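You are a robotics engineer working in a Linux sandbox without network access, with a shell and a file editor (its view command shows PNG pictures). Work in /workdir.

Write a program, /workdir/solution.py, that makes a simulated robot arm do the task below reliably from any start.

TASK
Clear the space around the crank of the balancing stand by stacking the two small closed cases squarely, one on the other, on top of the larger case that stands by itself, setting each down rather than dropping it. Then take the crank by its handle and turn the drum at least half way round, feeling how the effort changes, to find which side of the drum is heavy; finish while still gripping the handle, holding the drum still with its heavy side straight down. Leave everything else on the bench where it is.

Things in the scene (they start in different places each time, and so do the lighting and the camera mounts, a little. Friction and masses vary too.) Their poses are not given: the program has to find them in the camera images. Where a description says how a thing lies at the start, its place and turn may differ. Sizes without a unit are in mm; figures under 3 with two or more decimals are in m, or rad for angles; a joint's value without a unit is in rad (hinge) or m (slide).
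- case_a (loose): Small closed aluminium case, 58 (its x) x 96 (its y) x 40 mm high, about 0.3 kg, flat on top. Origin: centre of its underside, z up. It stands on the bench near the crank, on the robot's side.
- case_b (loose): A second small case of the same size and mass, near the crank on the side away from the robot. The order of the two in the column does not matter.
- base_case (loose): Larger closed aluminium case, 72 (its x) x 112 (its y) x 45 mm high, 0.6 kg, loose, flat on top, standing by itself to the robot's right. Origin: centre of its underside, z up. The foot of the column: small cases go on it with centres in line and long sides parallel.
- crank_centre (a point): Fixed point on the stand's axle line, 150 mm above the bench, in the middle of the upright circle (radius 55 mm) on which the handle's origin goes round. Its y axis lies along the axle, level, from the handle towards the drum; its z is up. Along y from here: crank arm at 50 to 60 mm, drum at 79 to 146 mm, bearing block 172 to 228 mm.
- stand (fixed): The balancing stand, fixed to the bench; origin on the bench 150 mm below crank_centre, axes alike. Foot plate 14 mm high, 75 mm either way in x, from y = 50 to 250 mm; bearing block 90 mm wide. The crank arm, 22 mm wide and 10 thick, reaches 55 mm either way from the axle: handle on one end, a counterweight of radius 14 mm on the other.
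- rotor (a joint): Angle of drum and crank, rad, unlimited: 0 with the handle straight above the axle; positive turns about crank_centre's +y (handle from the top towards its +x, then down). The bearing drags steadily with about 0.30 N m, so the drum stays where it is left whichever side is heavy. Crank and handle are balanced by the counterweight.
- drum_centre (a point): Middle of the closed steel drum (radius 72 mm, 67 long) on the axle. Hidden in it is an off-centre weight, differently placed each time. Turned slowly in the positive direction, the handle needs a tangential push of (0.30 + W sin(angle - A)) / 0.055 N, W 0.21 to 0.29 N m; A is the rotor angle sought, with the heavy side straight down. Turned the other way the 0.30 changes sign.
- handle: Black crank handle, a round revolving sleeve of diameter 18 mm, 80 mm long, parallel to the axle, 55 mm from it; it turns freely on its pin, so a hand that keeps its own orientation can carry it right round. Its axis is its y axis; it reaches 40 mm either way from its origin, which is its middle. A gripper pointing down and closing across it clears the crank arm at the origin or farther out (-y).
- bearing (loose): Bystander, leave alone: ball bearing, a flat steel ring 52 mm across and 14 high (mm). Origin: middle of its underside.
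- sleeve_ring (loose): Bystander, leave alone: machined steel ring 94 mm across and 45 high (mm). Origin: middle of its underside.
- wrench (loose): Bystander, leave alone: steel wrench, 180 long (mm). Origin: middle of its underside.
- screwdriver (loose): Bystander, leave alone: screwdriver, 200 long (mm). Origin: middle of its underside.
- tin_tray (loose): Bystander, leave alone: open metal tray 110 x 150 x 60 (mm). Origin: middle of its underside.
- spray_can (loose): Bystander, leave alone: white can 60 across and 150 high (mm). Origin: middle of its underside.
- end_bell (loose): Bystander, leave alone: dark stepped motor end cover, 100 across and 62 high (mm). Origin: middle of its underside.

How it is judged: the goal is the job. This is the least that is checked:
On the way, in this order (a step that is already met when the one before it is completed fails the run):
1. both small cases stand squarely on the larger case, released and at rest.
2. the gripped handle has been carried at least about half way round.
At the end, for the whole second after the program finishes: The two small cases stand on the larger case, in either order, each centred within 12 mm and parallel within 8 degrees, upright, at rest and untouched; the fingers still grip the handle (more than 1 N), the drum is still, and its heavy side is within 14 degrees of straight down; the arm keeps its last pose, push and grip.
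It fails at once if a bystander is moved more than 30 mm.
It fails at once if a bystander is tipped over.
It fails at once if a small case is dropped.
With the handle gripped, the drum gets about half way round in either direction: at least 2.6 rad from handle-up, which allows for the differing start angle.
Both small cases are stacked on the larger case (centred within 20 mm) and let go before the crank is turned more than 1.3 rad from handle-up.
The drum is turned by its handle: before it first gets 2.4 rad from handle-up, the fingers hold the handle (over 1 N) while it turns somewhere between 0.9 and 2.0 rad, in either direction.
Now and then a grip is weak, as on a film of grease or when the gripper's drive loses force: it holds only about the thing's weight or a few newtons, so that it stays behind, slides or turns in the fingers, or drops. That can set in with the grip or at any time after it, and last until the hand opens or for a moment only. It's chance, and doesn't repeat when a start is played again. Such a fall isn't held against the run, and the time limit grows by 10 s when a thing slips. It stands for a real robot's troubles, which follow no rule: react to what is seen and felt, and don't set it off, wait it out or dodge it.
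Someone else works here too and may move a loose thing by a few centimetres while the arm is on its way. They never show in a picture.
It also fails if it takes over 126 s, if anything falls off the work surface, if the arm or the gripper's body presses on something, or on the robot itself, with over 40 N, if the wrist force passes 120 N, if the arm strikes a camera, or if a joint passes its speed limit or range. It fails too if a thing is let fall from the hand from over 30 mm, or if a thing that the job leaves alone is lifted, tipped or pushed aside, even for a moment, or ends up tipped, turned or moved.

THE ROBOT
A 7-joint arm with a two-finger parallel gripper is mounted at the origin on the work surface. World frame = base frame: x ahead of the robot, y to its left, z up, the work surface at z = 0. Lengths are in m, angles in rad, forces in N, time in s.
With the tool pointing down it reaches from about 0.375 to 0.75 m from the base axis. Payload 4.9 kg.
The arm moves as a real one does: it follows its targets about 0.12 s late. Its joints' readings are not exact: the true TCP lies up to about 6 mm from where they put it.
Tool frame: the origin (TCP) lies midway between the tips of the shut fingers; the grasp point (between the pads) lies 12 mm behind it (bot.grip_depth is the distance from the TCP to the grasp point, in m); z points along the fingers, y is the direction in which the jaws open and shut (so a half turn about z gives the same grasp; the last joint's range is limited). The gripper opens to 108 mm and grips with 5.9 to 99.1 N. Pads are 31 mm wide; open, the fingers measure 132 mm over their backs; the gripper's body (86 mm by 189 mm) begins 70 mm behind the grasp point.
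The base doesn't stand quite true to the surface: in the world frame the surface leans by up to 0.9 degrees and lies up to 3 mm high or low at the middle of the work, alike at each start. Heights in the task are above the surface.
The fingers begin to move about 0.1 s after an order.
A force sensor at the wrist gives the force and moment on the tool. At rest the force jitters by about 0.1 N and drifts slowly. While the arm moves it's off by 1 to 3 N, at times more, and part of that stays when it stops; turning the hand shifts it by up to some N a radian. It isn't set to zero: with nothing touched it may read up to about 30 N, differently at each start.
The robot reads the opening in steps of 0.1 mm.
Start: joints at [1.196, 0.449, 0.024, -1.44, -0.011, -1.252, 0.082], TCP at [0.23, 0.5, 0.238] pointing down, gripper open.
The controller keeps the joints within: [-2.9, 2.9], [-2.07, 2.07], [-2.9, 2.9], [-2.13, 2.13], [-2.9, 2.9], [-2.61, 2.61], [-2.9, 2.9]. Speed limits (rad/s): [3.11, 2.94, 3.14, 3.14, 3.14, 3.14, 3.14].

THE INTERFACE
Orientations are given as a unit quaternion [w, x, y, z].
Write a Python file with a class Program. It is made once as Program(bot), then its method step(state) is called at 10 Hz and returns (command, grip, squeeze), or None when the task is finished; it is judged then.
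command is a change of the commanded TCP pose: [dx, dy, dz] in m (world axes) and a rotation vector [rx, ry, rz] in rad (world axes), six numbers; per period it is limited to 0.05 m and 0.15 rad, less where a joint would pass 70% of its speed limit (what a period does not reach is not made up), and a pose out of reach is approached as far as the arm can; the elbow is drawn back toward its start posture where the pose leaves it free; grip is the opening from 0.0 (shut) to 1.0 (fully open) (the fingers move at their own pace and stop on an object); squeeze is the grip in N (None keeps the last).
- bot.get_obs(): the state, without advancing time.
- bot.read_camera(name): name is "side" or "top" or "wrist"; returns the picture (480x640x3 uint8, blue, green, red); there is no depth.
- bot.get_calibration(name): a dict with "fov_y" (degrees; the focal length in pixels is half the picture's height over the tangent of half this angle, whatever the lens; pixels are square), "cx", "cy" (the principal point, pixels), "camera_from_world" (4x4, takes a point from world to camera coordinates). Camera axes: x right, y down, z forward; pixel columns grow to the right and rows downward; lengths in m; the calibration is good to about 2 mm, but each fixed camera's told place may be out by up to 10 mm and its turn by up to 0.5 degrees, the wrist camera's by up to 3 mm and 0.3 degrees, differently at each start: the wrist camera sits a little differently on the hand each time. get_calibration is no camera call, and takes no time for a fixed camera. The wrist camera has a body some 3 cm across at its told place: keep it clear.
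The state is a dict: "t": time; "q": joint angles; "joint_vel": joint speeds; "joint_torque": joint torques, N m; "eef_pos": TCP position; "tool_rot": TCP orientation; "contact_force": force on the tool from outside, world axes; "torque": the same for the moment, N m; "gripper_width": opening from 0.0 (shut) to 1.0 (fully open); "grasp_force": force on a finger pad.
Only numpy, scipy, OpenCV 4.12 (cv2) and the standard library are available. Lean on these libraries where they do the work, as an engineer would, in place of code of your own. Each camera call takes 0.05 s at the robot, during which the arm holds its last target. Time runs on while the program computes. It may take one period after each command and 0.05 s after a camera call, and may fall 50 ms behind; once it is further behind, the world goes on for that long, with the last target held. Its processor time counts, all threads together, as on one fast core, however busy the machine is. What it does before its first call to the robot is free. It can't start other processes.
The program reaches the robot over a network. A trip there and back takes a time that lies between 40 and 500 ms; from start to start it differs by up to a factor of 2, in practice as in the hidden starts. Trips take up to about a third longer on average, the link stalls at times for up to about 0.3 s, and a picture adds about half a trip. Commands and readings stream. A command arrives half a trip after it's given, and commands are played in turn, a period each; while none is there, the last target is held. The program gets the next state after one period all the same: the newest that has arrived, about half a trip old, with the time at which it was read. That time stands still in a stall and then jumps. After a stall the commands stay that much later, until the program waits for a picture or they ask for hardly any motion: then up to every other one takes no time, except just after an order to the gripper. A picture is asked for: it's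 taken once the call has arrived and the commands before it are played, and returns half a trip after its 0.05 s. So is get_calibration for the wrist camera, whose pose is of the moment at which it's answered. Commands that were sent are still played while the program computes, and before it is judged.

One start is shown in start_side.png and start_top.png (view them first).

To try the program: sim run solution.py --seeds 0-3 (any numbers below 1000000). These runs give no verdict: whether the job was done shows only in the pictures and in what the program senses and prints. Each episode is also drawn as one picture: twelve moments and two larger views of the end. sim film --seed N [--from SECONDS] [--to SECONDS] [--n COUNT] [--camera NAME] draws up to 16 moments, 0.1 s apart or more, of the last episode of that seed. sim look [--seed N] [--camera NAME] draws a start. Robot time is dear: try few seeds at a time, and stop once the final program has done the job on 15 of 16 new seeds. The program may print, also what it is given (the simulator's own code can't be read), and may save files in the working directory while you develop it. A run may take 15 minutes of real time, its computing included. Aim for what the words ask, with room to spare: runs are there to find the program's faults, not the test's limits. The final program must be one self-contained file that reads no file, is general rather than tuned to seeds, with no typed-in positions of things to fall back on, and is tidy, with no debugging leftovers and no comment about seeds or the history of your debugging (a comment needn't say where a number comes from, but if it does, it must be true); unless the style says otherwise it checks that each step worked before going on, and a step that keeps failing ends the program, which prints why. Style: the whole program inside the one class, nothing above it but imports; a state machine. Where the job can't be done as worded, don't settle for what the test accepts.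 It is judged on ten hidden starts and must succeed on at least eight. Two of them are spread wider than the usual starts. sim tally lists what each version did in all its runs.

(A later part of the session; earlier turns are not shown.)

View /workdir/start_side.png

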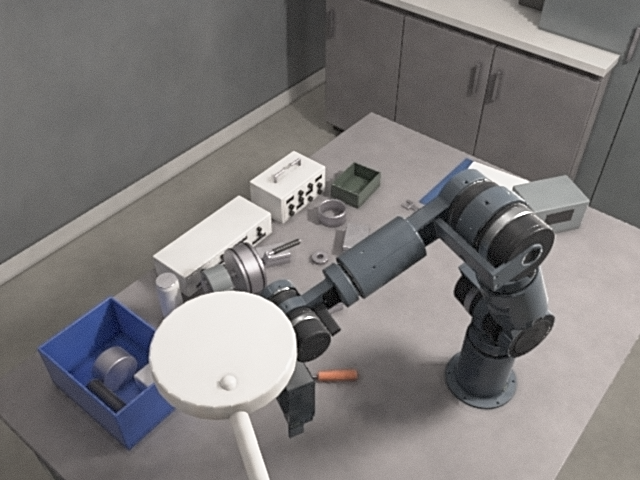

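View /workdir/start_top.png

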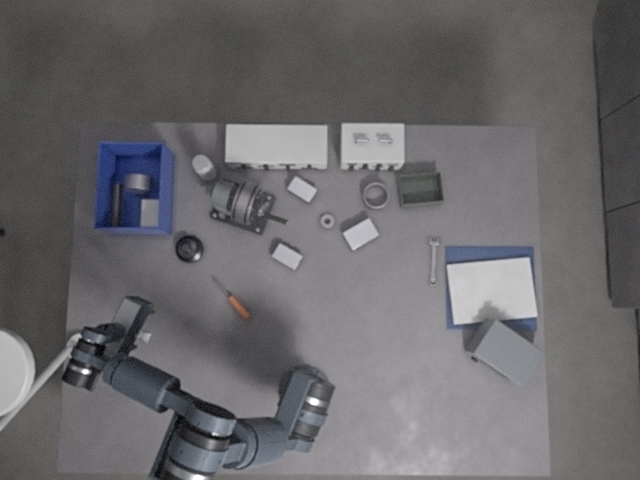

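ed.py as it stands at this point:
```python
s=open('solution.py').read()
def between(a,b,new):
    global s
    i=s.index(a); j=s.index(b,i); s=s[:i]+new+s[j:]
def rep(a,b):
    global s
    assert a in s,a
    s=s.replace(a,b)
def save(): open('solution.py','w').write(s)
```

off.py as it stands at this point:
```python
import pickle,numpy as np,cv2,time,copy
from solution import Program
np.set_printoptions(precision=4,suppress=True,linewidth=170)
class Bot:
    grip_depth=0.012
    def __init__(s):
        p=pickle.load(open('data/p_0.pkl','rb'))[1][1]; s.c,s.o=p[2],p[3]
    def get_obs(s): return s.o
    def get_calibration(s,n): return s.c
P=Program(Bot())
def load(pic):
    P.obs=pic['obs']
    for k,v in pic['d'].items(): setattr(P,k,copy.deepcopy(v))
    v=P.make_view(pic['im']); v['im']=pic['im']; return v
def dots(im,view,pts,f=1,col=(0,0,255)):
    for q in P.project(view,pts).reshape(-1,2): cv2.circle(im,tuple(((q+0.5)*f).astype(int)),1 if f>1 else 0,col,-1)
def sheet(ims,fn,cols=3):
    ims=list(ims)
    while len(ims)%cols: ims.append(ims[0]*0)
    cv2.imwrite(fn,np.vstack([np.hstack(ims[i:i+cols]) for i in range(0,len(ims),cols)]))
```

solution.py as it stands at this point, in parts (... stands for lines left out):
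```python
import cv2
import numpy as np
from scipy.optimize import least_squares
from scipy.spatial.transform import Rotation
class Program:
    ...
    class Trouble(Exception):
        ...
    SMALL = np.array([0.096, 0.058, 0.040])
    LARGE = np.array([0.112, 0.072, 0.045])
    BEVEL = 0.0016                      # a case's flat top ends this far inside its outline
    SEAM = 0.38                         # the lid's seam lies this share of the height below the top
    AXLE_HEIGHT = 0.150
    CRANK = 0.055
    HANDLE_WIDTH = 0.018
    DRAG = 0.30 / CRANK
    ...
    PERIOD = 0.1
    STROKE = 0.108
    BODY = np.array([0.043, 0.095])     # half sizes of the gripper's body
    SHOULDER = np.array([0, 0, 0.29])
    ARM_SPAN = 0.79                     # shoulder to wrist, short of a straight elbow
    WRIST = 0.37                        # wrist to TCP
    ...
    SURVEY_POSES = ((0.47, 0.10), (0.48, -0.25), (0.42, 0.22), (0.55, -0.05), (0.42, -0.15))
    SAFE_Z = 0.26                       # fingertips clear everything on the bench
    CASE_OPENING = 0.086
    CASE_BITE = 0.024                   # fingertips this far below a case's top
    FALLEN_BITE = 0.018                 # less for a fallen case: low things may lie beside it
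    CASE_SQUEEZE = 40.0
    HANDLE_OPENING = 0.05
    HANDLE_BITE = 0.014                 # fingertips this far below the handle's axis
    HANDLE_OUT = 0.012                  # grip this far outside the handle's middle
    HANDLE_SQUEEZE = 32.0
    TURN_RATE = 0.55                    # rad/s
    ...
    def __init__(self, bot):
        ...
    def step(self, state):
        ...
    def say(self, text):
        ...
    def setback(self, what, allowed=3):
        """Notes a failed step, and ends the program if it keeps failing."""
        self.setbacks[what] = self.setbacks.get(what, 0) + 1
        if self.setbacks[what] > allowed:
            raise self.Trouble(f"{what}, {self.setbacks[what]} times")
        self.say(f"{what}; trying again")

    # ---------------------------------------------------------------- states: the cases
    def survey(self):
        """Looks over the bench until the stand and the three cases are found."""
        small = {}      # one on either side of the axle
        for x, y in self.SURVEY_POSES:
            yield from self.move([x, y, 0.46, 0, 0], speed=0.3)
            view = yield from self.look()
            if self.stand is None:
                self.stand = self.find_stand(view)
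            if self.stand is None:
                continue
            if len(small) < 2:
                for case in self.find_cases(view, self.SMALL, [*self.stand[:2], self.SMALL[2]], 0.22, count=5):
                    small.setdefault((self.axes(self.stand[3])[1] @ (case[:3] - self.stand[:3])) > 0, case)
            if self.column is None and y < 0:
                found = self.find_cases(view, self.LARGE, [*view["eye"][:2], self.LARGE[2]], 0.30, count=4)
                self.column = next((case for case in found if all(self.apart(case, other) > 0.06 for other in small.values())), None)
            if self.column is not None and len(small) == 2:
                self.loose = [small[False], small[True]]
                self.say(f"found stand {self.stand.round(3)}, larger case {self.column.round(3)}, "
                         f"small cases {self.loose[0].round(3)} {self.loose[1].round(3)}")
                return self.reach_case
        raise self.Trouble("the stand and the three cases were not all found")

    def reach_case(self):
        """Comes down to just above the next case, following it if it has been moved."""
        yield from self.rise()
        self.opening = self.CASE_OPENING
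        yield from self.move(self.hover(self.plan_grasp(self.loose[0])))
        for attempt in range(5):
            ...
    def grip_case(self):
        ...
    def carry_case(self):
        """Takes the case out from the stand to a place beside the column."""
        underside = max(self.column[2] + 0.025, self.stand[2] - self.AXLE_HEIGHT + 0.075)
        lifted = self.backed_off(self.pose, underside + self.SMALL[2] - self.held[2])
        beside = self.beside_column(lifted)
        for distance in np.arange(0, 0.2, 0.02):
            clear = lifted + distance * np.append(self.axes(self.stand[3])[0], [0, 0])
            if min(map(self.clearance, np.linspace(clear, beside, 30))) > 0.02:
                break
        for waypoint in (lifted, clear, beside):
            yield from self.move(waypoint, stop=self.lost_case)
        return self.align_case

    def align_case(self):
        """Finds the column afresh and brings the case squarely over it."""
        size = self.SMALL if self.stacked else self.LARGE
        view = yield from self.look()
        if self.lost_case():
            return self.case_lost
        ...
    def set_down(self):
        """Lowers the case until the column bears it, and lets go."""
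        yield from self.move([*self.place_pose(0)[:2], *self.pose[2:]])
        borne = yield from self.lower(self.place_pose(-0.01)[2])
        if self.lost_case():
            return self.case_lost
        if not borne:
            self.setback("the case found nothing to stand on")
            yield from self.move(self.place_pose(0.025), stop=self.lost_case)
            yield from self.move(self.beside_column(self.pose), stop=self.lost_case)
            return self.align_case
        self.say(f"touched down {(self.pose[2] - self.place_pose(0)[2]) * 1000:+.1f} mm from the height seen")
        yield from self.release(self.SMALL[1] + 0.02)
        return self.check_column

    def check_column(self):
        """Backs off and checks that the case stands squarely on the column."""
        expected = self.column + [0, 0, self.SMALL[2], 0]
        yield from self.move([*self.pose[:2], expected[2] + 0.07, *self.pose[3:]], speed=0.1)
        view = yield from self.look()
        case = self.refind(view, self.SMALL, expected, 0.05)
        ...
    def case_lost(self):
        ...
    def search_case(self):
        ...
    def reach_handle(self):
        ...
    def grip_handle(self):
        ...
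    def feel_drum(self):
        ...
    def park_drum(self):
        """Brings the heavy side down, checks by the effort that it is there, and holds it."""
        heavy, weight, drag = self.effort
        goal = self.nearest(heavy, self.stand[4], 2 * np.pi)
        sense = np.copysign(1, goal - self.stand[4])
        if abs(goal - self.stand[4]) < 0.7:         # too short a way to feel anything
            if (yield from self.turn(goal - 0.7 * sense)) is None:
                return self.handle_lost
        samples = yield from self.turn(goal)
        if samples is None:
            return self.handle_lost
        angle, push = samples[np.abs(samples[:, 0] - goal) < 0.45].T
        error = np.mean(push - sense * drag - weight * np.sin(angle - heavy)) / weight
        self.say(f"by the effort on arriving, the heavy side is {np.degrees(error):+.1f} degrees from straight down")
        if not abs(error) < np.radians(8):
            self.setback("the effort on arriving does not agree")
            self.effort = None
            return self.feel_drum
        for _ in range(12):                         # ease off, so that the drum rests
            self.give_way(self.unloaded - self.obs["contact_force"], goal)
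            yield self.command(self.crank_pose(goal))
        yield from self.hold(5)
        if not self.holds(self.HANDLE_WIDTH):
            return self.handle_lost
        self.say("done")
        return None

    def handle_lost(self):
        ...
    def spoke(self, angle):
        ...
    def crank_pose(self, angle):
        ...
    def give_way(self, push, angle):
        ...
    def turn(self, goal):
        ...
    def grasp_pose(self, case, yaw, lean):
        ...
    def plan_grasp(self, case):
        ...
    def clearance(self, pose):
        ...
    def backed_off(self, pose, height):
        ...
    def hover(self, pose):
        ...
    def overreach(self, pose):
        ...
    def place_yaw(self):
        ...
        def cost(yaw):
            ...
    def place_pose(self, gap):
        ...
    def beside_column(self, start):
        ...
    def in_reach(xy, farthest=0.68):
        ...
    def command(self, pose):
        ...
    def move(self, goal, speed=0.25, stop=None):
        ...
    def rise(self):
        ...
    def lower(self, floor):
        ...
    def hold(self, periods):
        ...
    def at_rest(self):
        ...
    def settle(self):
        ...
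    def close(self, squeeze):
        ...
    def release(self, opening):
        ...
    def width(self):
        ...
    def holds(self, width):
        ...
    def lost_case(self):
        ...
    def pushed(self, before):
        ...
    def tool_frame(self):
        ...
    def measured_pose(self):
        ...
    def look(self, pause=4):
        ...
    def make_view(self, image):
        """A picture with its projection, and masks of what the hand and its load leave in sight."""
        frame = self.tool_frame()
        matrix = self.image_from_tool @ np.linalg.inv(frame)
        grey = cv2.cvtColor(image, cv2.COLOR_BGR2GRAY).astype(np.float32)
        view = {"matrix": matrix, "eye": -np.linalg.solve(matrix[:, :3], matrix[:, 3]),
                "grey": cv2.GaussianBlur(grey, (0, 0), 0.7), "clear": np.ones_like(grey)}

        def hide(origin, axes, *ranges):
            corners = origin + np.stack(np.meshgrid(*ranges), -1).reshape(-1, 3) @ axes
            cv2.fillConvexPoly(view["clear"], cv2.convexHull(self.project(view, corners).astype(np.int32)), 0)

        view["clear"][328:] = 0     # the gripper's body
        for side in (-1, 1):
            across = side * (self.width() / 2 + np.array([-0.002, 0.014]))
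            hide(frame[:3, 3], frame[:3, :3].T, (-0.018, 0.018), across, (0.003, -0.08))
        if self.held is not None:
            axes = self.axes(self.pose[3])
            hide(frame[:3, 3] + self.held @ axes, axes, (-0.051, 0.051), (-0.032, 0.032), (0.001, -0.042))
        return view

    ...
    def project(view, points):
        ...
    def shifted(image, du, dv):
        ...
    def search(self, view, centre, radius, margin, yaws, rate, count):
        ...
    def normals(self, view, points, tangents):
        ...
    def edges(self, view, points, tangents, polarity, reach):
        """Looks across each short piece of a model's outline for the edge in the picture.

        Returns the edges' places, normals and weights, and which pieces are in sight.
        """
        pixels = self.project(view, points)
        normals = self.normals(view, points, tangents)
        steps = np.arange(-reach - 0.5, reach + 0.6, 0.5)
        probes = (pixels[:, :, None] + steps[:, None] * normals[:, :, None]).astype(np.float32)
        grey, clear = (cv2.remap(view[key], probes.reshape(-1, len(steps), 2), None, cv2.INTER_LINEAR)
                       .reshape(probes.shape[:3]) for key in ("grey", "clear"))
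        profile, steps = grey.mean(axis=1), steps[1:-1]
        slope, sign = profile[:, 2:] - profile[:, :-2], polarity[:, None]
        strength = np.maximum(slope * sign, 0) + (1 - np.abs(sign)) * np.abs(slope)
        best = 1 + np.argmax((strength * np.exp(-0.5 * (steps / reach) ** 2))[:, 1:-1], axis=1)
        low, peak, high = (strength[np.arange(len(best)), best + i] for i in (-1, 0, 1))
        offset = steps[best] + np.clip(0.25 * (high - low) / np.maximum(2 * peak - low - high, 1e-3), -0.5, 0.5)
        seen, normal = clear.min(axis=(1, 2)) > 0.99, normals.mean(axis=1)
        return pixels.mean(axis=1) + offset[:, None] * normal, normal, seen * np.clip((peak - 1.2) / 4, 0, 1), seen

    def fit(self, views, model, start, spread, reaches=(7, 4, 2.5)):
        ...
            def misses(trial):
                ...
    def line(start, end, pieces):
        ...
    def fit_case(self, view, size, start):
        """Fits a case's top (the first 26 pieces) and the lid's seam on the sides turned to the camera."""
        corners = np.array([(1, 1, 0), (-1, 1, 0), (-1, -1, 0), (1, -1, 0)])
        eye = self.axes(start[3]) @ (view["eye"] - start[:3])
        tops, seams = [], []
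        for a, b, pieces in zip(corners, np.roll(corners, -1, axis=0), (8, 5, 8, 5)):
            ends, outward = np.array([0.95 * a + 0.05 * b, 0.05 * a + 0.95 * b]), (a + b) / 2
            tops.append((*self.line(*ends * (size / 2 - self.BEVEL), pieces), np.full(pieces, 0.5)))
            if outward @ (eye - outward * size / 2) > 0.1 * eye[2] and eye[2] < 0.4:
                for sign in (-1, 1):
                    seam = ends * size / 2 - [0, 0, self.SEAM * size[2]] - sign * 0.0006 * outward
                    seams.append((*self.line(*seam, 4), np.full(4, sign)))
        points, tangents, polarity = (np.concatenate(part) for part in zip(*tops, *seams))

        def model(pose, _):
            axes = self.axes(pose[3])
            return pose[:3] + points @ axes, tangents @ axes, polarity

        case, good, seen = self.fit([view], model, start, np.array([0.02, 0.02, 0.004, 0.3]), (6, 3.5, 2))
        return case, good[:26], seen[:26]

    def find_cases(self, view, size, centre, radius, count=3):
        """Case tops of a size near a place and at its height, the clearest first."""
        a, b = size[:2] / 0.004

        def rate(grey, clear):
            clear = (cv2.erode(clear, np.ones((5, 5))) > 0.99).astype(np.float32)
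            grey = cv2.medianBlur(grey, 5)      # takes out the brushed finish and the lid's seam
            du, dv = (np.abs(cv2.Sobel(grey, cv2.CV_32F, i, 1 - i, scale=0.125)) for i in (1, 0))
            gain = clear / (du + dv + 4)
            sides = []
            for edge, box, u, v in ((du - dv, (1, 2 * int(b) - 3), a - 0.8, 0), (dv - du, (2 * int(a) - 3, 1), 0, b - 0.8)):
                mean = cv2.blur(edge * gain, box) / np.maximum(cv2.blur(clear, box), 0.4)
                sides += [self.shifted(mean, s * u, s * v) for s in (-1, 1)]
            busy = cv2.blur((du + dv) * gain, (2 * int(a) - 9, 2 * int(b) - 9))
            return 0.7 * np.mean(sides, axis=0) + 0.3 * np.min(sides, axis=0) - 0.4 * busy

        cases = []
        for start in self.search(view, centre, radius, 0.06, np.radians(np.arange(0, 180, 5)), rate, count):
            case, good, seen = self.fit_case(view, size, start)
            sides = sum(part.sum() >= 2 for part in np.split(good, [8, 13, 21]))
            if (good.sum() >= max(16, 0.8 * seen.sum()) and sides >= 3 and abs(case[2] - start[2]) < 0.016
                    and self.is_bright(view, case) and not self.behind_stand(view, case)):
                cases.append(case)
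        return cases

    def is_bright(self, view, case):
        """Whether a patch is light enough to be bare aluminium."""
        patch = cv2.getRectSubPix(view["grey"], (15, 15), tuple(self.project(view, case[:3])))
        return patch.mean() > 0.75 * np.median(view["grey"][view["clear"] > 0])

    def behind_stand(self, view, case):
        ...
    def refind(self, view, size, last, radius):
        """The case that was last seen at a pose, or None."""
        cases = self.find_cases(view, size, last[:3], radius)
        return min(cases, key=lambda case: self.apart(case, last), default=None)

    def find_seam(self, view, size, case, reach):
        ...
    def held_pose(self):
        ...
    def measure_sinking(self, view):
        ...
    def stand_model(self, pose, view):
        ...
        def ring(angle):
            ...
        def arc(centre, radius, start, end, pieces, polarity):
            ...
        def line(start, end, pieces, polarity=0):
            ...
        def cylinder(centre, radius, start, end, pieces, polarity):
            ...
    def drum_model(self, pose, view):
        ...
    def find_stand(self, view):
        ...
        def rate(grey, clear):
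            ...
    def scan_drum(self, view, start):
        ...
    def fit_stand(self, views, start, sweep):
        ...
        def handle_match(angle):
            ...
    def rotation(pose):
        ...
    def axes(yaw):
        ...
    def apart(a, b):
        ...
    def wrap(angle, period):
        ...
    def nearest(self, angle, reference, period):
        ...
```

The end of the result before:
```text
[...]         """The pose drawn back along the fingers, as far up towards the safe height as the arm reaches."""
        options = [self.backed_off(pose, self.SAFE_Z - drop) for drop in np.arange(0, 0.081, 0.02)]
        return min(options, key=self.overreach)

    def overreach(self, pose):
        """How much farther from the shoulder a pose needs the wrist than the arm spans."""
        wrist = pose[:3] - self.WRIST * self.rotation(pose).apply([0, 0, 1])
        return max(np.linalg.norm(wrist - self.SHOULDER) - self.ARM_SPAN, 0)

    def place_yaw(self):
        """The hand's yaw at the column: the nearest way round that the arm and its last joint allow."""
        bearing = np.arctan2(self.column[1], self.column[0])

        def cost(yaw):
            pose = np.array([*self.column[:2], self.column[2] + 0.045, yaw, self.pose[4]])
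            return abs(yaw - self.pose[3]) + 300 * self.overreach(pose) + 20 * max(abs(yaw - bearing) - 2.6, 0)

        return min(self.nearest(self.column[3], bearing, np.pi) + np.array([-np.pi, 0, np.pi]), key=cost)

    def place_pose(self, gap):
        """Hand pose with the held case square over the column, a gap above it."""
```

```bash
cd /workdir; python3 - <<'E'
from ed import *
rep('''            self.setback("the effort on arriving does not agree")
            self.effort = None
            return self.feel_drum
''','''            if self.setback("the effort on arriving does not agree") > 1:
                self.effort = None                  # not just a slip on the way: feel the drum anew
            yield from self.release(self.HANDLE_OPENING)
            return self.reach_handle
''')
rep('''"""Notes a failed step, and ends the program if it keeps failing."""''','''"""Counts a failed step, and ends the program if it keeps failing."""''')
rep('''        self.say(f"{what}; trying again")
''','''        self.say(f"{what}; trying again")
        return self.setbacks[what]
''')
rep('''                self.column = next((case for case in found if all(self.apart(case, other) > 0.06 for other in small.values())), None)
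''','''                alone = (case for case in found if all(self.apart(case, other) > 0.06 for other in small.values()))
                self.column = next(alone, None)
''')
save()
E
awk 'length>120{print FILENAME": "FNR": "length}' solution.py; sim run solution.py --seeds 100-103 | cut -c1-200
```

```text
solution.py: 282: 122
solution.py: 704: 126
solution.py: 752: 124
solution.py: 873: 124
seed 100: ran (79.59 s, 1.82 s of it while the program computed)
  peaks (forces smoothed over 0.04 s; joint_speed as a share of its limit): {'wrist_N': 19.51, 'joint_speed': 0.4}
  printed:
       6.6 s  found stand [ 0.574  0.065  0.156 -1.965 -0.425], larger case [ 0.525 -0.266  0.047  1.7  ], small cases [0.448 0.071 0.042 1.399] [ 0.666 -0.038  0.045  1.078]
      20.0 s  the column is not in sight; trying again
      26.7 s  touched down +4.2 mm from the height seen
      29.0 s  case stands 0.6 mm and 0.2 degrees from square
      46.9 s  touched down +0.5 mm from the height seen
      49.1 s  case stands 1.4 mm and 0.4 degrees from square
      53.8 s  handle seen at -25 degrees
      70.4 s  heavy side down at 172.5 degrees (weight 4.66 N, drag 5.73 N, scatter 0.27 N)
      76.3 s  by the effort on arriving, the heavy side is +3.2 degrees from straight down
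      78.0 s  done
seed 101: ran (93.37 s, 2.85 s of it while the program computed)
  peaks (forces smoothed over 0.04 s; joint_speed as a share of its limit): {'wrist_N': 23.67, 'joint_speed': 0.45}
  printed:
       6.6 s  found stand [ 0.545  0.081  0.156 -1.806  0.016], larger case [ 0.529 -0.211  0.046  1.475], small cases [0.42  0.082 0.047 1.282] [ 0.657 -0.006  0.042  1.433]
      25.2 s  touched down +2.5 mm from the height seen
      27.5 s  case stands 15.2 mm and 0.3 degrees from square
      27.5 s  the case does not stand squarely; trying again
      29.7 s  the case lies 14 mm from where it was
      31.6 s  the case lies 16 mm from where it was
      41.7 s  the grip on the case does not hold; trying again
      45.0 s  the case lies 22 mm from where it was
      59.3 s  touched down +2.8 mm from the height seen
      61.5 s  the case is not seen on the column; trying again
      68.9 s  the case is not where it was last seen; trying again
      76.6 s  the case is not where it was last seen; trying again
      84.3 s  the case is not where it was last seen; trying again
      91.9 s  giving up: the case is not where it was last seen, 4 times
seed 102: ran (78.86 s, 1.87 s of it while the program computed)
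  peaks (forces smoothed over 0.04 s; joint_speed as a share of its limit): {'wrist_N': 19.5, 'joint_speed': 0.47}; upsets: ['base_case was moved 26 mm at 17.7 s']
  printed:
       5.7 s  found stand [ 0.567  0.137  0.153 -1.595  0.299], larger case [ 0.562 -0.247  0.044  1.874], small cases [0.445 0.091 0.043 1.591] [0.693 0.074 0.041 1.477]
      19.0 s  the column is not in sight; trying again
      20.4 s  the column stands 24 mm from where it was
      25.5 s  touched down +6.0 mm from the height seen
      27.8 s  case stands 1.0 mm and 0.5 degrees from square
      46.8 s  touched down +1.9 mm from the height seen
      49.1 s  case stands 0.9 mm and 0.7 degrees from square
      54.0 s  handle seen at 17 degrees
      70.5 s  heavy side down at -118.9 degrees (weight 4.10 N, drag 5.70 N, scatter 0.23 N)
      75.6 s  by the effort on arriving, the heavy side is +0.2 degrees from straight down
      77.3 s  done
seed 103: ran (94.1 s, 2.17 s of it while the program computed)
  peaks (forces smoothed over 0.04 s; joint_speed as a share of its limit): {'wrist_N': 24.0, 'joint_speed': 0.4}; upsets: ['base_case was moved 18 mm at 19.4 s']
  printed:
       6.0 s  found stand [ 0.532  0.113  0.155 -1.657 -0.372], larger case [ 0.574 -0.334  0.043  1.605], small cases [0.407 0.058 0.043 1.579] [0.653 0.053 0.042 1.611]
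      20.6 s  the column is not in sight; trying again
      22.1 s  the column stands 13 mm from where it was
      28.0 s  touched down +3.3 mm from the height seen
      30.7 s  case stands 0.7 mm and 0.2 degrees from square
      36.0 s  the case is not where it was last seen; trying again
      60.4 s  touched down +1.9 mm from the height seen
      62.9 s  case stands 1.3 mm and 0.2 degrees from square
      68.3 s  handle seen at -22 degrees
      85.0 s  heavy side down at 135.3 degrees (weight 4.16 N, drag 5.75 N, scatter 0.28 N)
      90.7 s  by the effort on arriving, the heavy side is -0.4 degrees from straight down
      92.4 s  done
seed 100 drawn, picture: /workdir/pics/film_21_100.png
seed 101 drawn, picture: /workdir/pics/film_21_101.png
seed 102 drawn, picture: /workdir/pics/film_21_102.png
seed 103 drawn, picture: /workdir/pics/film_21_103.png
4 run
```

```bash
cd /workdir; sed 's/        s._log.append(dict/        if st["t"]>CAP: r=None\n&/' wrap.txt > wrapc.txt; (cat solution.py; sed 's/CAP/37/' wrapc.txt) > dev.py; sim run dev.py --seeds 101,103 | cut -c1-150;  (cat solution.py; sed 's/CAP/22/' wrapc.txt) > dev.py; sim run dev.py --seeds 100,102 | cut -c1-150
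```

```text
seed 101: ran (38.53 s, 1.52 s of it while the program computed)
  peaks (forces smoothed over 0.04 s; joint_speed as a share of its limit): {'wrist_N': 22.7, 'joint_speed': 0.45}
  printed:
       7.1 s  found stand [ 0.545  0.081  0.156 -1.806  0.016], larger case [ 0.529 -0.21   0.046  1.475], small cases [0.42  0.082 0.047 1.282] [ 0.6
      25.7 s  touched down +3.3 mm from the height seen
      28.0 s  case stands 15.0 mm and 0.4 degrees from square
      28.0 s  the case does not stand squarely; trying again
      30.2 s  the case lies 16 mm from where it was
      32.1 s  the case is not where it was last seen; trying again
    saved data/r_21505170.pkl
seed 103: ran (38.67 s, 1.44 s of it while the program computed)
  peaks (forces smoothed over 0.04 s; joint_speed as a share of its limit): {'wrist_N': 19.94, 'joint_speed': 0.4}; upsets: ['base_case was moved 18 m
  printed:
       6.0 s  found stand [ 0.532  0.113  0.155 -1.657 -0.372], larger case [ 0.574 -0.334  0.043  1.605], small cases [0.407 0.058 0.043 1.579] [0.65
      20.7 s  the column is not in sight; trying again
      22.2 s  the column stands 13 mm from where it was
      28.2 s  touched down +3.2 mm from the height seen
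      30.7 s  case stands 0.4 mm and 0.2 degrees from square
      36.1 s  the case is not where it was last seen; trying again
    saved data/r_21505210.pkl
seed 101 drawn, picture: /workdir/pics/film_23_101.png
seed 103 drawn, picture: /workdir/pics/film_23_103.png
2 run
seed 100: ran (23.57 s, 1.37 s of it while the program computed)
  peaks (forces smoothed over 0.04 s; joint_speed as a share of its limit): {'wrist_N': 3.7, 'joint_speed': 0.37}
  printed:
       6.7 s  found stand [ 0.574  0.065  0.156 -1.965 -0.425], larger case [ 0.525 -0.266  0.047  1.7  ], small cases [0.448 0.071 0.042 1.399] [ 0.6
      20.1 s  the column is not in sight; trying again
    saved data/r_21507109.pkl
seed 102: ran (23.58 s, 1.27 s of it while the program computed)
  peaks (forces smoothed over 0.04 s; joint_speed as a share of its limit): {'wrist_N': 7.81, 'joint_speed': 0.47}; upsets: ['base_case was moved 26 m
  printed:
       5.8 s  found stand [ 0.567  0.137  0.153 -1.595  0.299], larger case [ 0.562 -0.247  0.044  1.874], small cases [0.445 0.091 0.043 1.591] [0.69
      19.0 s  the column is not in sight; trying again
      20.4 s  the column stands 24 mm from where it was
    saved data/r_21506990.pkl
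seed 100 drawn, picture: /workdir/pics/film_25_100.png
seed 102 drawn, picture: /workdir/pics/film_25_102.png
2 run
```

```bash
cd /workdir; cat > t8.py <<'E'
from off import *
import glob,sys
out=[]; of=P.fit_case; rec=[]
def f(v,size,start):
    r=of(v,size,start); rec.append((start,r,size)); return r
P.fit_case=f
for fn in sorted(glob.glob(sys.argv[1])):
    L,pics,said=pickle.load(open(fn,'rb')); n=0
    for i,p in enumerate(pics):
        v=load(p); st=p['state']; rec.clear()
        if st=='reach_case': size,last,r=P.SMALL,P.loose[0],0.07
        elif st=='align_case' and P.apart(P.pose,P.column)>0.06: size,last,r=(P.SMALL if P.stacked else P.LARGE),P.column,0.07
        elif st=='check_column': size,last,r=P.SMALL,P.column+[0,0,.04,0],0.05
        else: continue
        c=P.refind(v,size,last,r)
        if c is None or P.apart(c,last)>0.008 or len(sys.argv)>2:
            print(fn[-12:-4],i,st,last,c)
            for s,(q,g,se),_ in rec: print('      ',s,q,''.join('#' if a else '.' if b else ' ' for a,b in zip(g,se)))
            im=v['im'].copy(); q=rec[0][1][0]
            cn=np.array([(1,1,0),(-1,1,0),(-1,-1,0),(1,-1,0)])*size/2@P.axes(q[3])+q[:3]
            for k in P.project(v,cn): cv2.circle(im,tuple(k.astype(int)),2,(0,0,255),-1)
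            cv2.putText(im,'%s %d'%(fn[-8:-4],i),(5,335),0,0.7,(0,255,255),2); out.append(im[:345])
if out: sheet(out[:15],'m.png')
E
python3 t8.py 'data/r_2150*'
```

View /workdir/m.png

```text
21505170 9 check_column [ 0.5344 -0.2066  0.0819  1.4754] [ 0.532  -0.2214  0.0834  1.4686]
       [ 0.5312 -0.2203  0.0819  1.4835] [ 0.532  -0.2214  0.0834  1.4686] #####################.....
       [ 0.5162 -0.1849  0.0819  3.0543] [ 0.517  -0.1849  0.0819  3.0544] ........##########.     ..
       [ 0.5344 -0.1566  0.0819  1.5708] [ 0.5386 -0.1569  0.0836  1.4687]   ..####.....#####.       
21505170 10 reach_case [ 0.532  -0.2214  0.0834  1.4686] [ 0.534  -0.2056  0.0835  1.4734]
       [ 0.5334 -0.2055  0.0834  1.4835] [ 0.534  -0.2056  0.0835  1.4734] ##########################
       [ 0.5306 -0.2373  0.0834  1.4835] [ 0.5311 -0.2322  0.0873  1.4743] #######.####.########.....
       [ 0.5362 -0.1736  0.0834  1.4835] [ 0.5371 -0.1737  0.0842  1.4742] ..######.....#######......
21505170 11 reach_case [ 0.534  -0.2056  0.0835  1.4734] None
       [ 0.5303 -0.2254  0.0835  1.4835] [ 0.5317 -0.2233  0.0834  1.4665] #############.#######.....
       [ 0.5738 -0.1253  0.0835  2.0071] [ 0.577  -0.1227  0.0837  1.9376]        ###.               
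       [ 0.5401 -0.1359  0.0835  1.4835] [ 0.5357 -0.1359  0.0891  1.6031]       ##.....#            
21505210 7 align_case [ 0.5737 -0.3338  0.0435  1.605 ] None
       [ 0.5777 -0.3458  0.0435  1.5708] [ 0.579  -0.3466  0.043   1.6035] ....####.###   ###########
       [ 0.5967 -0.37    0.0435  3.0543] [ 0.5989 -0.3681  0.0423  3.109 ] #.#.           #.....#####
       [ 0.5457 -0.3478  0.0435  1.5708] [ 0.544  -0.3472  0.0422  1.5914]    .......#.####.....###  
21505210 8 align_case [ 0.5737 -0.3338  0.0435  1.605 ] [ 0.5788 -0.3461  0.0436  1.6048]
       [ 0.5777 -0.3458  0.0435  1.5708] [ 0.5788 -0.3461  0.0436  1.6048] ###..###.#################
       [ 0.5777 -0.3078  0.0435  1.5708] [ 0.5766 -0.3096  0.0451  1.6101]    ###.#.....######...... 
       [ 0.5777 -0.3838  0.0435  1.5708] [ 0.5803 -0.3838  0.0433  1.6014] ..###.         ######.....
21505210 11 reach_case [0.6529 0.0529 0.0422 1.611 ] [0.6563 0.0603 0.0428 1.6264]
       [0.6564 0.0592 0.0422 1.6581] [0.6563 0.0603 0.0428 1.6264] ##########################
       [0.5863 0.0948 0.0422 1.4835] [0.5888 0.0952 0.0422 1.5008]      ........##......###  
       [0.7129 0.0389 0.0422 1.5708] [0.7138 0.0457 0.036  1.6011] ########.................#
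21505210 12 reach_case [0.6563 0.0603 0.0428 1.6264] None
       [0.6564 0.0583 0.0428 1.6581] [0.6568 0.061  0.0413 1.6212] ################...###....
       [0.6535 0.0921 0.0428 1.6581] [0.655  0.0914 0.0456 1.6329]   .#####.....#####.       
       [0.7067 0.1269 0.0428 1.6581] [0.7173 0.1226 0.0428 1.3576]       .####               
21506990 7 align_case [ 0.5621 -0.2468  0.0441  1.8736] None
       [ 0.5372 -0.239   0.0441  1.8326] [ 0.5321 -0.2411  0.0552  1.8735]       ###############     
       [ 0.6115 -0.1777  0.0441  0.3491] [ 0.6116 -0.178   0.0446  0.3308]   .##########....         
       [ 0.5654 -0.2499  0.0441  0.3491] [ 0.5653 -0.2508  0.0448  0.2935] .......    #######...  ...
21506990 8 align_case [ 0.5621 -0.2468  0.0441  1.8736] [ 0.5409 -0.2357  0.0374  1.8781]
       [ 0.5392 -0.2384  0.0441  1.8326] [ 0.5409 -0.2357  0.0374  1.8781]      ##################   
       [ 0.5913 -0.1808  0.0441  1.9199] [ 0.5912 -0.1797  0.0446  1.8843]  ..#####....#........###  
       [ 0.5673 -0.2604  0.0441  0.0873] [ 0.5674 -0.2566  0.0479  0.0794] ......     #.#.##....####.
21507109 7 align_case [ 0.5251 -0.2664  0.047   1.6999] None
       [ 0.5274 -0.2681  0.047   1.7453] [ 0.5294 -0.2692  0.0466  1.7274]  ######.###      ####.....
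       [ 0.4518 -0.2306  0.047   1.7453] [ 0.4517 -0.2313  0.047   1.8169]        ....#.#.#          
       [ 0.5571 -0.2624  0.047   1.5708] [ 0.5536 -0.2598  0.0452  1.697 ] ........#           ..###.
```

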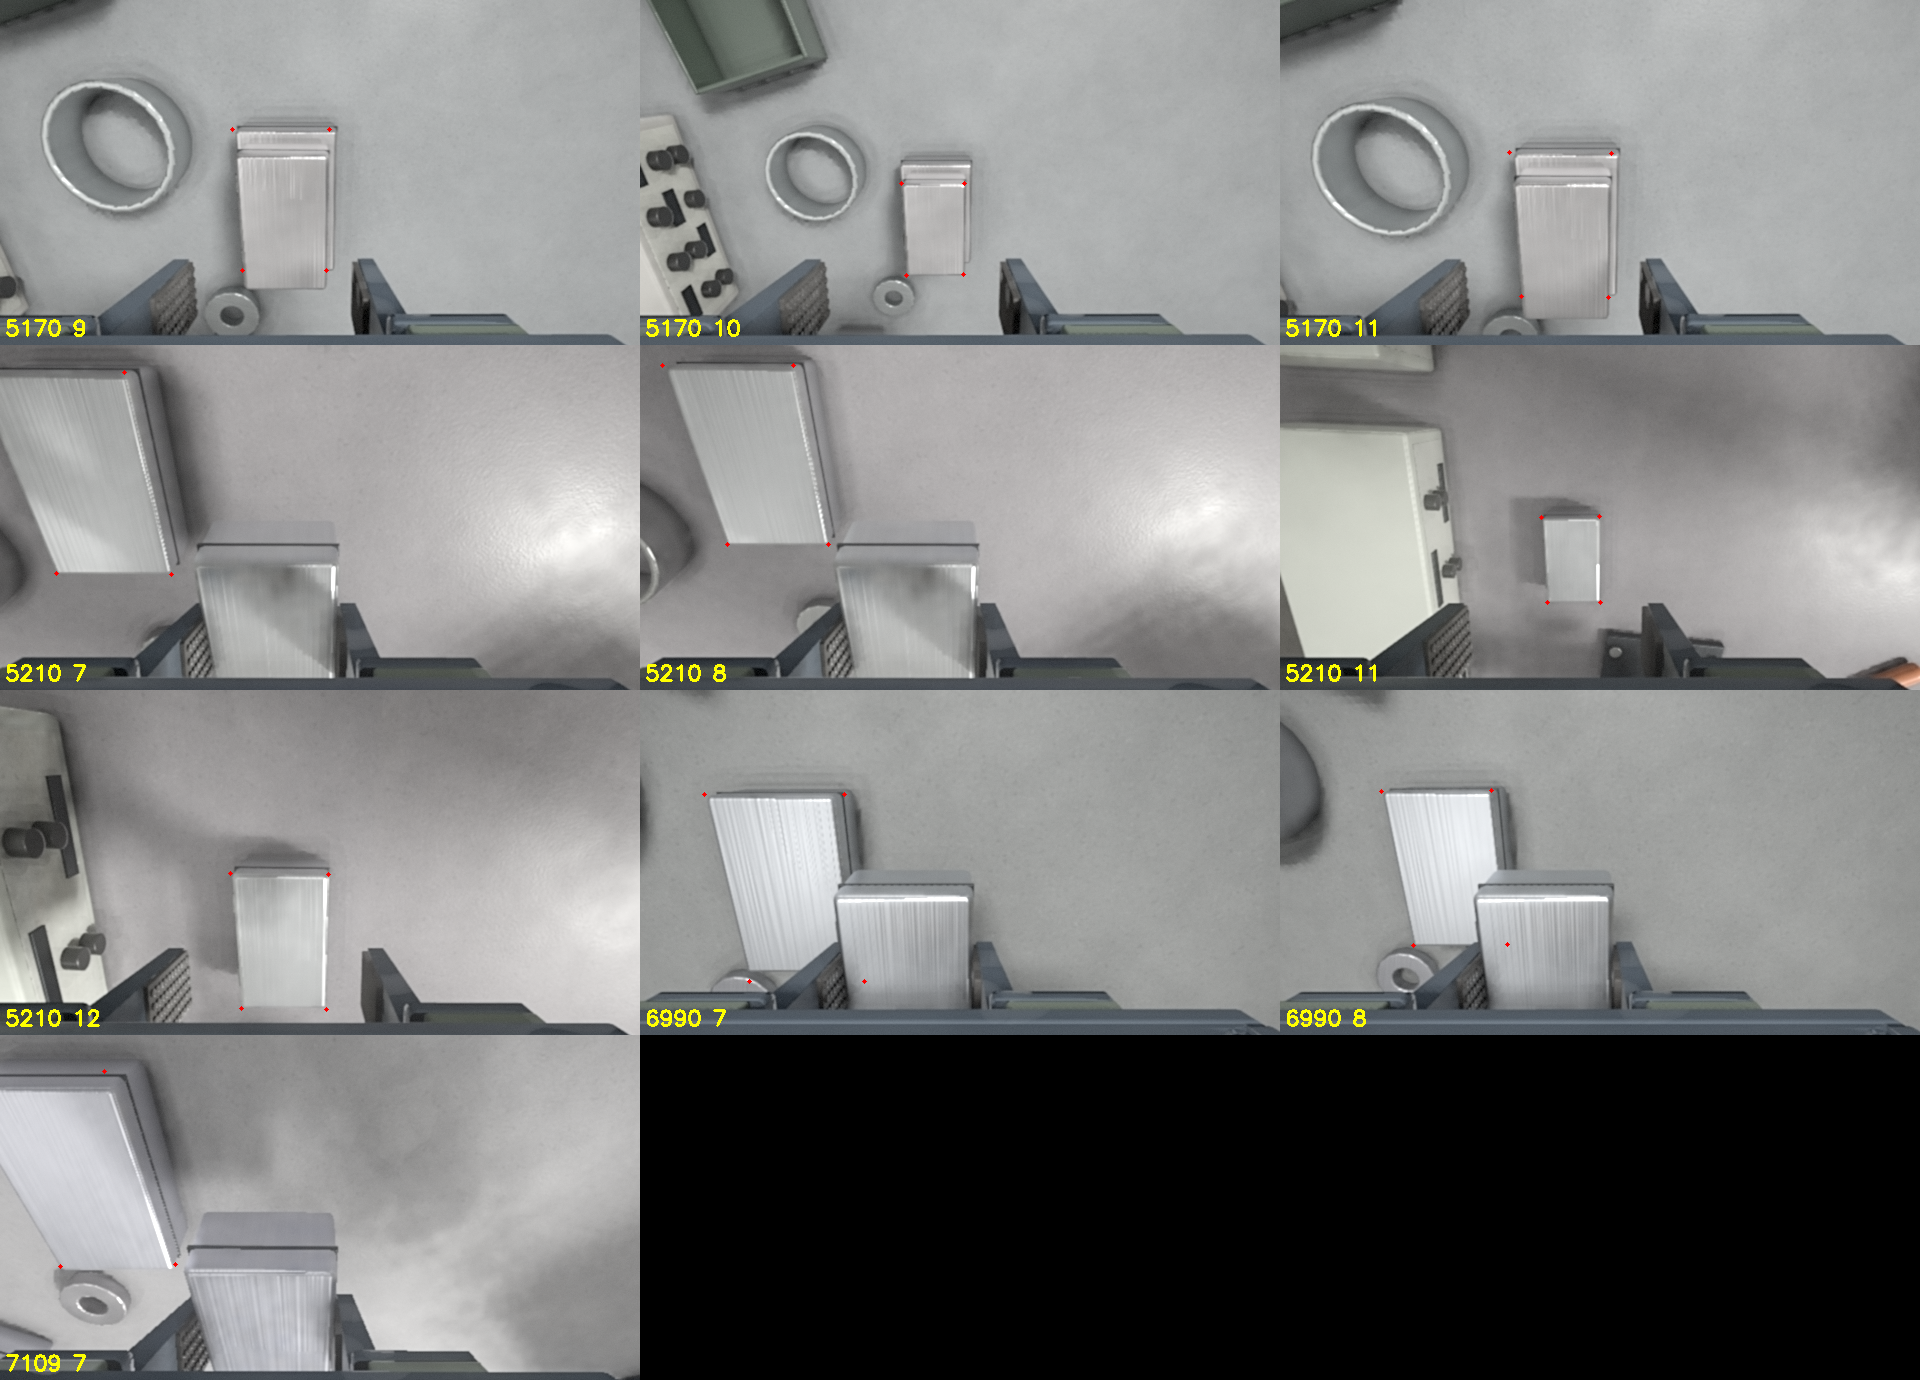

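```bash
cd /workdir; python3 - <<'E'
from ed import *
rep('''        grey = cv2.cvtColor(image, cv2.COLOR_BGR2GRAY).astype(np.float32)
''','''        grey = cv2.cvtColor(image, cv2.COLOR_BGR2GRAY).astype(np.float32)
        blue, green, red = cv2.split(image.astype(np.float32))
''')
rep('''"grey": cv2.GaussianBlur(grey, (0, 0), 0.7), "clear": np.ones_like(grey)}''','''"grey": cv2.GaussianBlur(grey, (0, 0), 0.7), "clear": np.ones_like(grey),
                "tint": cv2.GaussianBlur((blue + red) / 2 - green, (0, 0), 1)}''')
between("        grey, clear = (cv2.remap(view[key], probes","        best = 1 +",'''        grey, tint, clear = (cv2.remap(view[key], probes.reshape(-1, len(steps), 2), None, cv2.INTER_LINEAR)
                             .reshape(probes.shape[:3]) for key in ("grey", "tint", "clear"))
        slope, tint_slope = ((layer[..., 2:] - layer[..., :-2]).mean(axis=1) for layer in (grey, tint))
        sign, steps = polarity[:, None], steps[1:-1]
        strength = np.maximum(slope * sign, 0) + (1 - np.abs(sign)) * (np.abs(slope) + 2 * np.abs(tint_slope))
''')
rep('''        return pixels.mean(axis=1) + offset[:, None] * normal, normal, seen * np.clip((peak - 1.2) / 4, 0, 1), seen''','''        weight = seen * np.clip((peak - 1) / 4, 0, 1)
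        return pixels.mean(axis=1) + offset[:, None] * normal, normal, weight, seen''')
between("        case, good, seen = self.fit([view], model, start, np.array([0.02, 0.02, 0.004, 0.3])","    def find_cases",'''        case, good, seen = self.fit([view], model, start, np.array([0.02, 0.02, 0.002, 0.3]), (5, 3, 2))
        sides = sum(part.sum() >= 2 for part in np.split(good[:26], [8, 13, 21]))
        credible = sides >= 3 and good[:26].sum() >= max(15, 0.7 * seen[:26].sum())
        evidence = 3 * good[:26].sum() - 2 * seen[:26].sum() + (2 * good[26:].sum() - seen[26:].sum()) / 2
        return case, evidence if credible else -np.inf

''')
rep('''"""Fits a case's top (the first 26 pieces) and the lid's seam on the sides turned to the camera."""''','''"""Fits a case's top (the first 26 pieces) and the lid's seam on the sides turned to the camera.

        Returns the pose and the weight of evidence for it.
        """''')
rep('''def find_cases(self, view, size, centre, radius, count=3):
        """Case tops of a size near a place and at its height, the clearest first."""''','''def find_cases(self, view, size, centre, radius, count=3, guesses=()):
        """Case tops of a size near a place and at its height, the clearest first."""''')
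rep("cv2.medianBlur(grey, 5)      # takes out the brushed finish and the lid's seam","cv2.medianBlur(grey, 3)      # takes out the brushed finish")
between("        cases = []\n","    def is_bright",'''        starts = self.search(view, centre, radius, 0.06, np.radians(np.arange(0, 180, 5)), rate, count)
        lengthwise = np.append(self.axes(starts[0][3])[0], 0)      # seams and lower cases look like its end
        starts += [*guesses, *(starts[0] + step * lengthwise for step in (-0.015, -0.006, 0.006, 0.015))]
        cases = []
        for case, evidence in sorted((self.fit_case(view, size, start) for start in starts), key=lambda fit: -fit[1]):
            if (evidence > 0 and abs(case[2] - centre[2]) < 0.016 and self.is_bright(view, case)
                    and not self.behind_stand(view, case) and all(self.apart(case, other) > 0.05 for other in cases)):
                cases.append(case)
        return cases

''')
rep('''        cases = self.find_cases(view, size, last[:3], radius)
        return min(cases, key=lambda case: self.apart(case, last), default=None)''','''        return next(iter(self.find_cases(view, size, last[:3], radius, count=2, guesses=[last])), None)''')
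save()
E
cat > t8.py <<'E'
from off import *
import glob,sys
out=[]; of=P.fit_case; rec=[]; o2=P.fit
def g(*a):
    r=o2(*a); g.s=''.join('#' if a else '.' if b else ' ' for a,b in zip(r[1],r[2])); return r
def f(v,size,start):
    r=of(v,size,start); rec.append((r[1],r[0],g.s)); return r
P.fit_case=f; P.fit=g; n=0; T=0
for fn in sorted(sum((glob.glob(a) for a in sys.argv[1:]),[])):
    L,pics,said=pickle.load(open(fn,'rb'))
    for i,p in enumerate(pics):
        v=load(p); st=p['state']; rec.clear()
        if st=='survey':
            if i==0: stand=P.find_stand(v)
            P.stand=stand
            if i==0: r=P.find_cases(v,P.SMALL,[*stand[:2],.04],.22,count=5)
            else: r=P.find_cases(v,P.LARGE,[*v['eye'][:2],.045],.3,count=4)
            if i<2 and len(r)!=2-i: print('SURVEY',fn,i,r,sorted([x[0] for x in rec])[::-1])
            continue
        if st=='reach_case': size,last,r=P.SMALL,P.loose[0],0.07
        elif st=='align_case' and P.apart(P.pose,P.column)>0.06: size,last,r=(P.SMALL if P.stacked else P.LARGE),P.column,0.07
        elif st=='check_column': size,last,r=P.SMALL,P.column+[0,0,.04,0],0.05
        else: continue
        t=time.time(); c=P.refind(v,size,last,r); T+=time.time()-t; n+=1
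        rec.sort(key=lambda x:-x[0]); alt=[x for x in rec if P.apart(x[1],rec[0][1])>0.003]
        if c is None or P.apart(c,last)>0.008 or rec[0][0]<18 or (alt and alt[0][0]>rec[0][0]-5):
            print(fn[-12:-4],i,st,last,c)
            for x in rec[:1]+alt[:1]: print('      ',*x)
print(n,T/n)
E
python3 t8.py 'data/r_214[4-9]*' 'data/r_215*'
```

```text
21444014 6 align_case [ 0.5463 -0.3356  0.045   1.7312] [ 0.5546 -0.3348  0.0434  1.7351]
       24.0 [ 0.5546 -0.3348  0.0434  1.7351] ########.###    ########## ### .##### ### 
       10.5 [ 0.5474 -0.3359  0.0433  1.7272]   ##########  ##.....#####  .. .##########
21444014 10 reach_case [0.6447 0.1585 0.0434 2.0669] [0.6443 0.1595 0.0408 2.0632]
       25.0 [0.6443 0.1595 0.0408 2.0632] #####################     ########
       24.0 [0.6474 0.1538 0.0472 2.0675] ###################..#############
SURVEY data/r_21458973.pkl 1 [array([ 0.4609, -0.3007,  0.0448,  1.7739]), array([0.4546, 0.0662, 0.0453, 1.223 ])] [np.float64(26.0), np.float64(26.0), np.float64(26.0), np.float64(26.0), np.float64(14.0), -inf, -inf, -inf]
SURVEY data/r_21459210.pkl 1 [array([ 0.4541, -0.2065,  0.0452,  2.3974]), array([ 0.6851, -0.0141,  0.0304,  1.5298])] [np.float64(26.0), np.float64(26.0), np.float64(26.0), np.float64(14.0), np.float64(8.0), np.float64(8.0), -inf, -inf]
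21459210 6 align_case [ 0.4542 -0.2065  0.0455  2.3976] [ 0.4427 -0.186   0.044   2.3942]
       26.0 [ 0.4427 -0.186   0.044   2.3942] #############.#.###################.#####.
       7.0 [ 0.4484 -0.1872  0.0494  2.3831] ##############.....#.#.####...####.##.###.
21459230 6 align_case [ 0.462  -0.1627  0.0464  1.9213] [ 0.4803 -0.1667  0.0424  1.9262]
       27.0 [ 0.4803 -0.1667  0.0424  1.9262] ###########################..####.
       -inf [ 0.4603 -0.1124  0.042   1.9177] ....####.....####.    ####........##  #.. 
SURVEY data/r_21459640.pkl 1 [array([ 0.587 , -0.3976,  0.0461,  2.177 ]), array([ 0.4197, -0.0103,  0.0439,  2.454 ])] [np.float64(26.0), np.float64(26.0), np.float64(26.0), np.float64(16.0), np.float64(11.0), -inf, -inf, -inf]
21477603 20 reach_case [0.6699 0.1573 0.0407 1.4892] [0.6706 0.1602 0.0378 1.4882]
       30.0 [0.6706 0.1602 0.0378 1.4882] ##################################
       26.0 [0.6699 0.1557 0.04   1.4851] ##########################....####
SURVEY data/r_21482935.pkl 1 [array([ 0.4077, -0.3154,  0.0462,  1.1953]), array([ 0.7012, -0.0958,  0.0446,  1.1786])] [np.float64(24.0), np.float64(24.0), np.float64(24.0), np.float64(5.0), np.float64(5.0), -inf, -inf, -inf]
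21483249 7 align_case [ 0.401  -0.2809  0.0469  1.1617] [ 0.4152 -0.265   0.0421  1.1766]
       34.0 [ 0.4152 -0.265   0.0421  1.1766] ##########################################
       -inf [ 0.4165 -0.2717  0.0492  1.1221] ..###.#.#...###....##.####...#.######.###.
SURVEY data/r_21484502.pkl 1 [array([ 0.5314, -0.2184,  0.046 ,  2.0535]), array([ 0.4301, -0.047 ,  0.0317,  1.4468])] [np.float64(26.0), np.float64(26.0), np.float64(26.0), np.float64(11.0), -inf, -inf, -inf, -inf]
21484502 2 reach_case [ 0.4292 -0.0457  0.0474  1.4595] [ 0.4301 -0.0449  0.0469  1.4621]
       30.0 [ 0.4301 -0.0449  0.0469  1.4621] ##################################
       26.0 [ 0.4292 -0.0505  0.0546  1.457 ] ###########################....###
21484502 10 reach_case [ 0.6721 -0.0787  0.0425  1.7169] [ 0.6761 -0.0744  0.0442  1.7185]
       30.0 [ 0.6761 -0.0744  0.0442  1.7185] ##################################
       26.0 [ 0.6764 -0.081   0.0555  1.7127] ###########################....###
21484502 11 reach_case [ 0.6761 -0.0747  0.0451  1.7182] [ 0.6759 -0.0746  0.0446  1.7186]
       30.0 [ 0.6759 -0.0746  0.0446  1.7186] ##################################
       26.0 [ 0.6763 -0.0805  0.0501  1.718 ] ##########################....####
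SURVEY data/r_21505170.pkl 1 [array([ 0.5288, -0.2103,  0.0455,  1.4748]), array([0.425 , 0.0689, 0.0503, 1.2733]), array([ 0.6607, -0.0126,  0.0431,  1.436 ])] [np.float64(26.0), np.float64(26.0), np.float64(26.0), np.float64(18.0), np.float64(11.0), np.float64(5.0), -inf, -inf]
21505170 10 reach_case [ 0.532  -0.2214  0.0834  1.4686] [ 0.534  -0.2057  0.0835  1.4733]
       30.0 [ 0.534  -0.2057  0.0835  1.4733] ##################################
       15.0 [ 0.532  -0.2242  0.085   1.4706] #####################.....########
21505210 7 align_case [ 0.5737 -0.3338  0.0435  1.605 ] [ 0.579  -0.3466  0.043   1.6027]
       14.0 [ 0.579  -0.3466  0.043   1.6027] ....####.###   ########### ### .##########
       -inf [ 0.5788 -0.3774  0.0429  1.5596] #.####.           ###.....#.. #.. 
21505210 8 align_case [ 0.5737 -0.3338  0.0435  1.605 ] [ 0.5777 -0.3488  0.0459  1.6071]
       25.5 [ 0.5777 -0.3488  0.0459  1.6071] ########################## ###....
       21.0 [ 0.5789 -0.3461  0.0434  1.6047] ##...###.################# ### ###########
21505210 11 reach_case [0.6529 0.0529 0.0422 1.611 ] [0.6563 0.0604 0.0425 1.6262]
       28.0 [0.6563 0.0604 0.0425 1.6262] ##############################..##
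       6.0 [0.6564 0.0439 0.0522 1.6142] #############.#######......##.....
21505210 12 reach_case [0.6563 0.0603 0.0428 1.6264] [0.6568 0.0601 0.0448 1.6222]
       15.0 [0.6568 0.0601 0.0448 1.6222] #####################.....########
       7.0 [0.6568 0.0532 0.0465 1.6138] #####################.............
SURVEY data/r_21506990.pkl 1 [array([ 0.5621, -0.2468,  0.0447,  1.8737]), array([ 0.6497, -0.4071,  0.058 ,  1.5057])] [np.float64(26.0), np.float64(26.0), np.float64(26.0), np.float64(11.0), np.float64(5.0), -inf, -inf, -inf]
21506990 7 align_case [ 0.5621 -0.2468  0.0441  1.8736] [ 0.5324 -0.241   0.0547  1.8717]
       17.0 [ 0.5324 -0.241   0.0547  1.8717]       ###############        .   #..######
       -inf [ 0.6124 -0.1779  0.044   0.3148]    ##########....         ...#......  ..  
21506990 8 align_case [ 0.5621 -0.2468  0.0441  1.8736] [ 0.5408 -0.2357  0.0376  1.8781]
       19.0 [ 0.5408 -0.2357  0.0376  1.8781]      ##################      #   #
       9.0 [ 0.5458 -0.2494  0.0362  1.8759]     #######..########..     ##  ##
21507109 7 align_case [ 0.5251 -0.2664  0.047   1.6999] [ 0.5276 -0.2636  0.0465  1.6951]
       13.0 [ 0.5276 -0.2636  0.0465  1.6951]  ##########     #######..  ... ...### ### 
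       3.0 [ 0.5314 -0.2746  0.0446  1.7178] ##.########      ####....##.##...##.. ... 
96 0.0853848507006963
```

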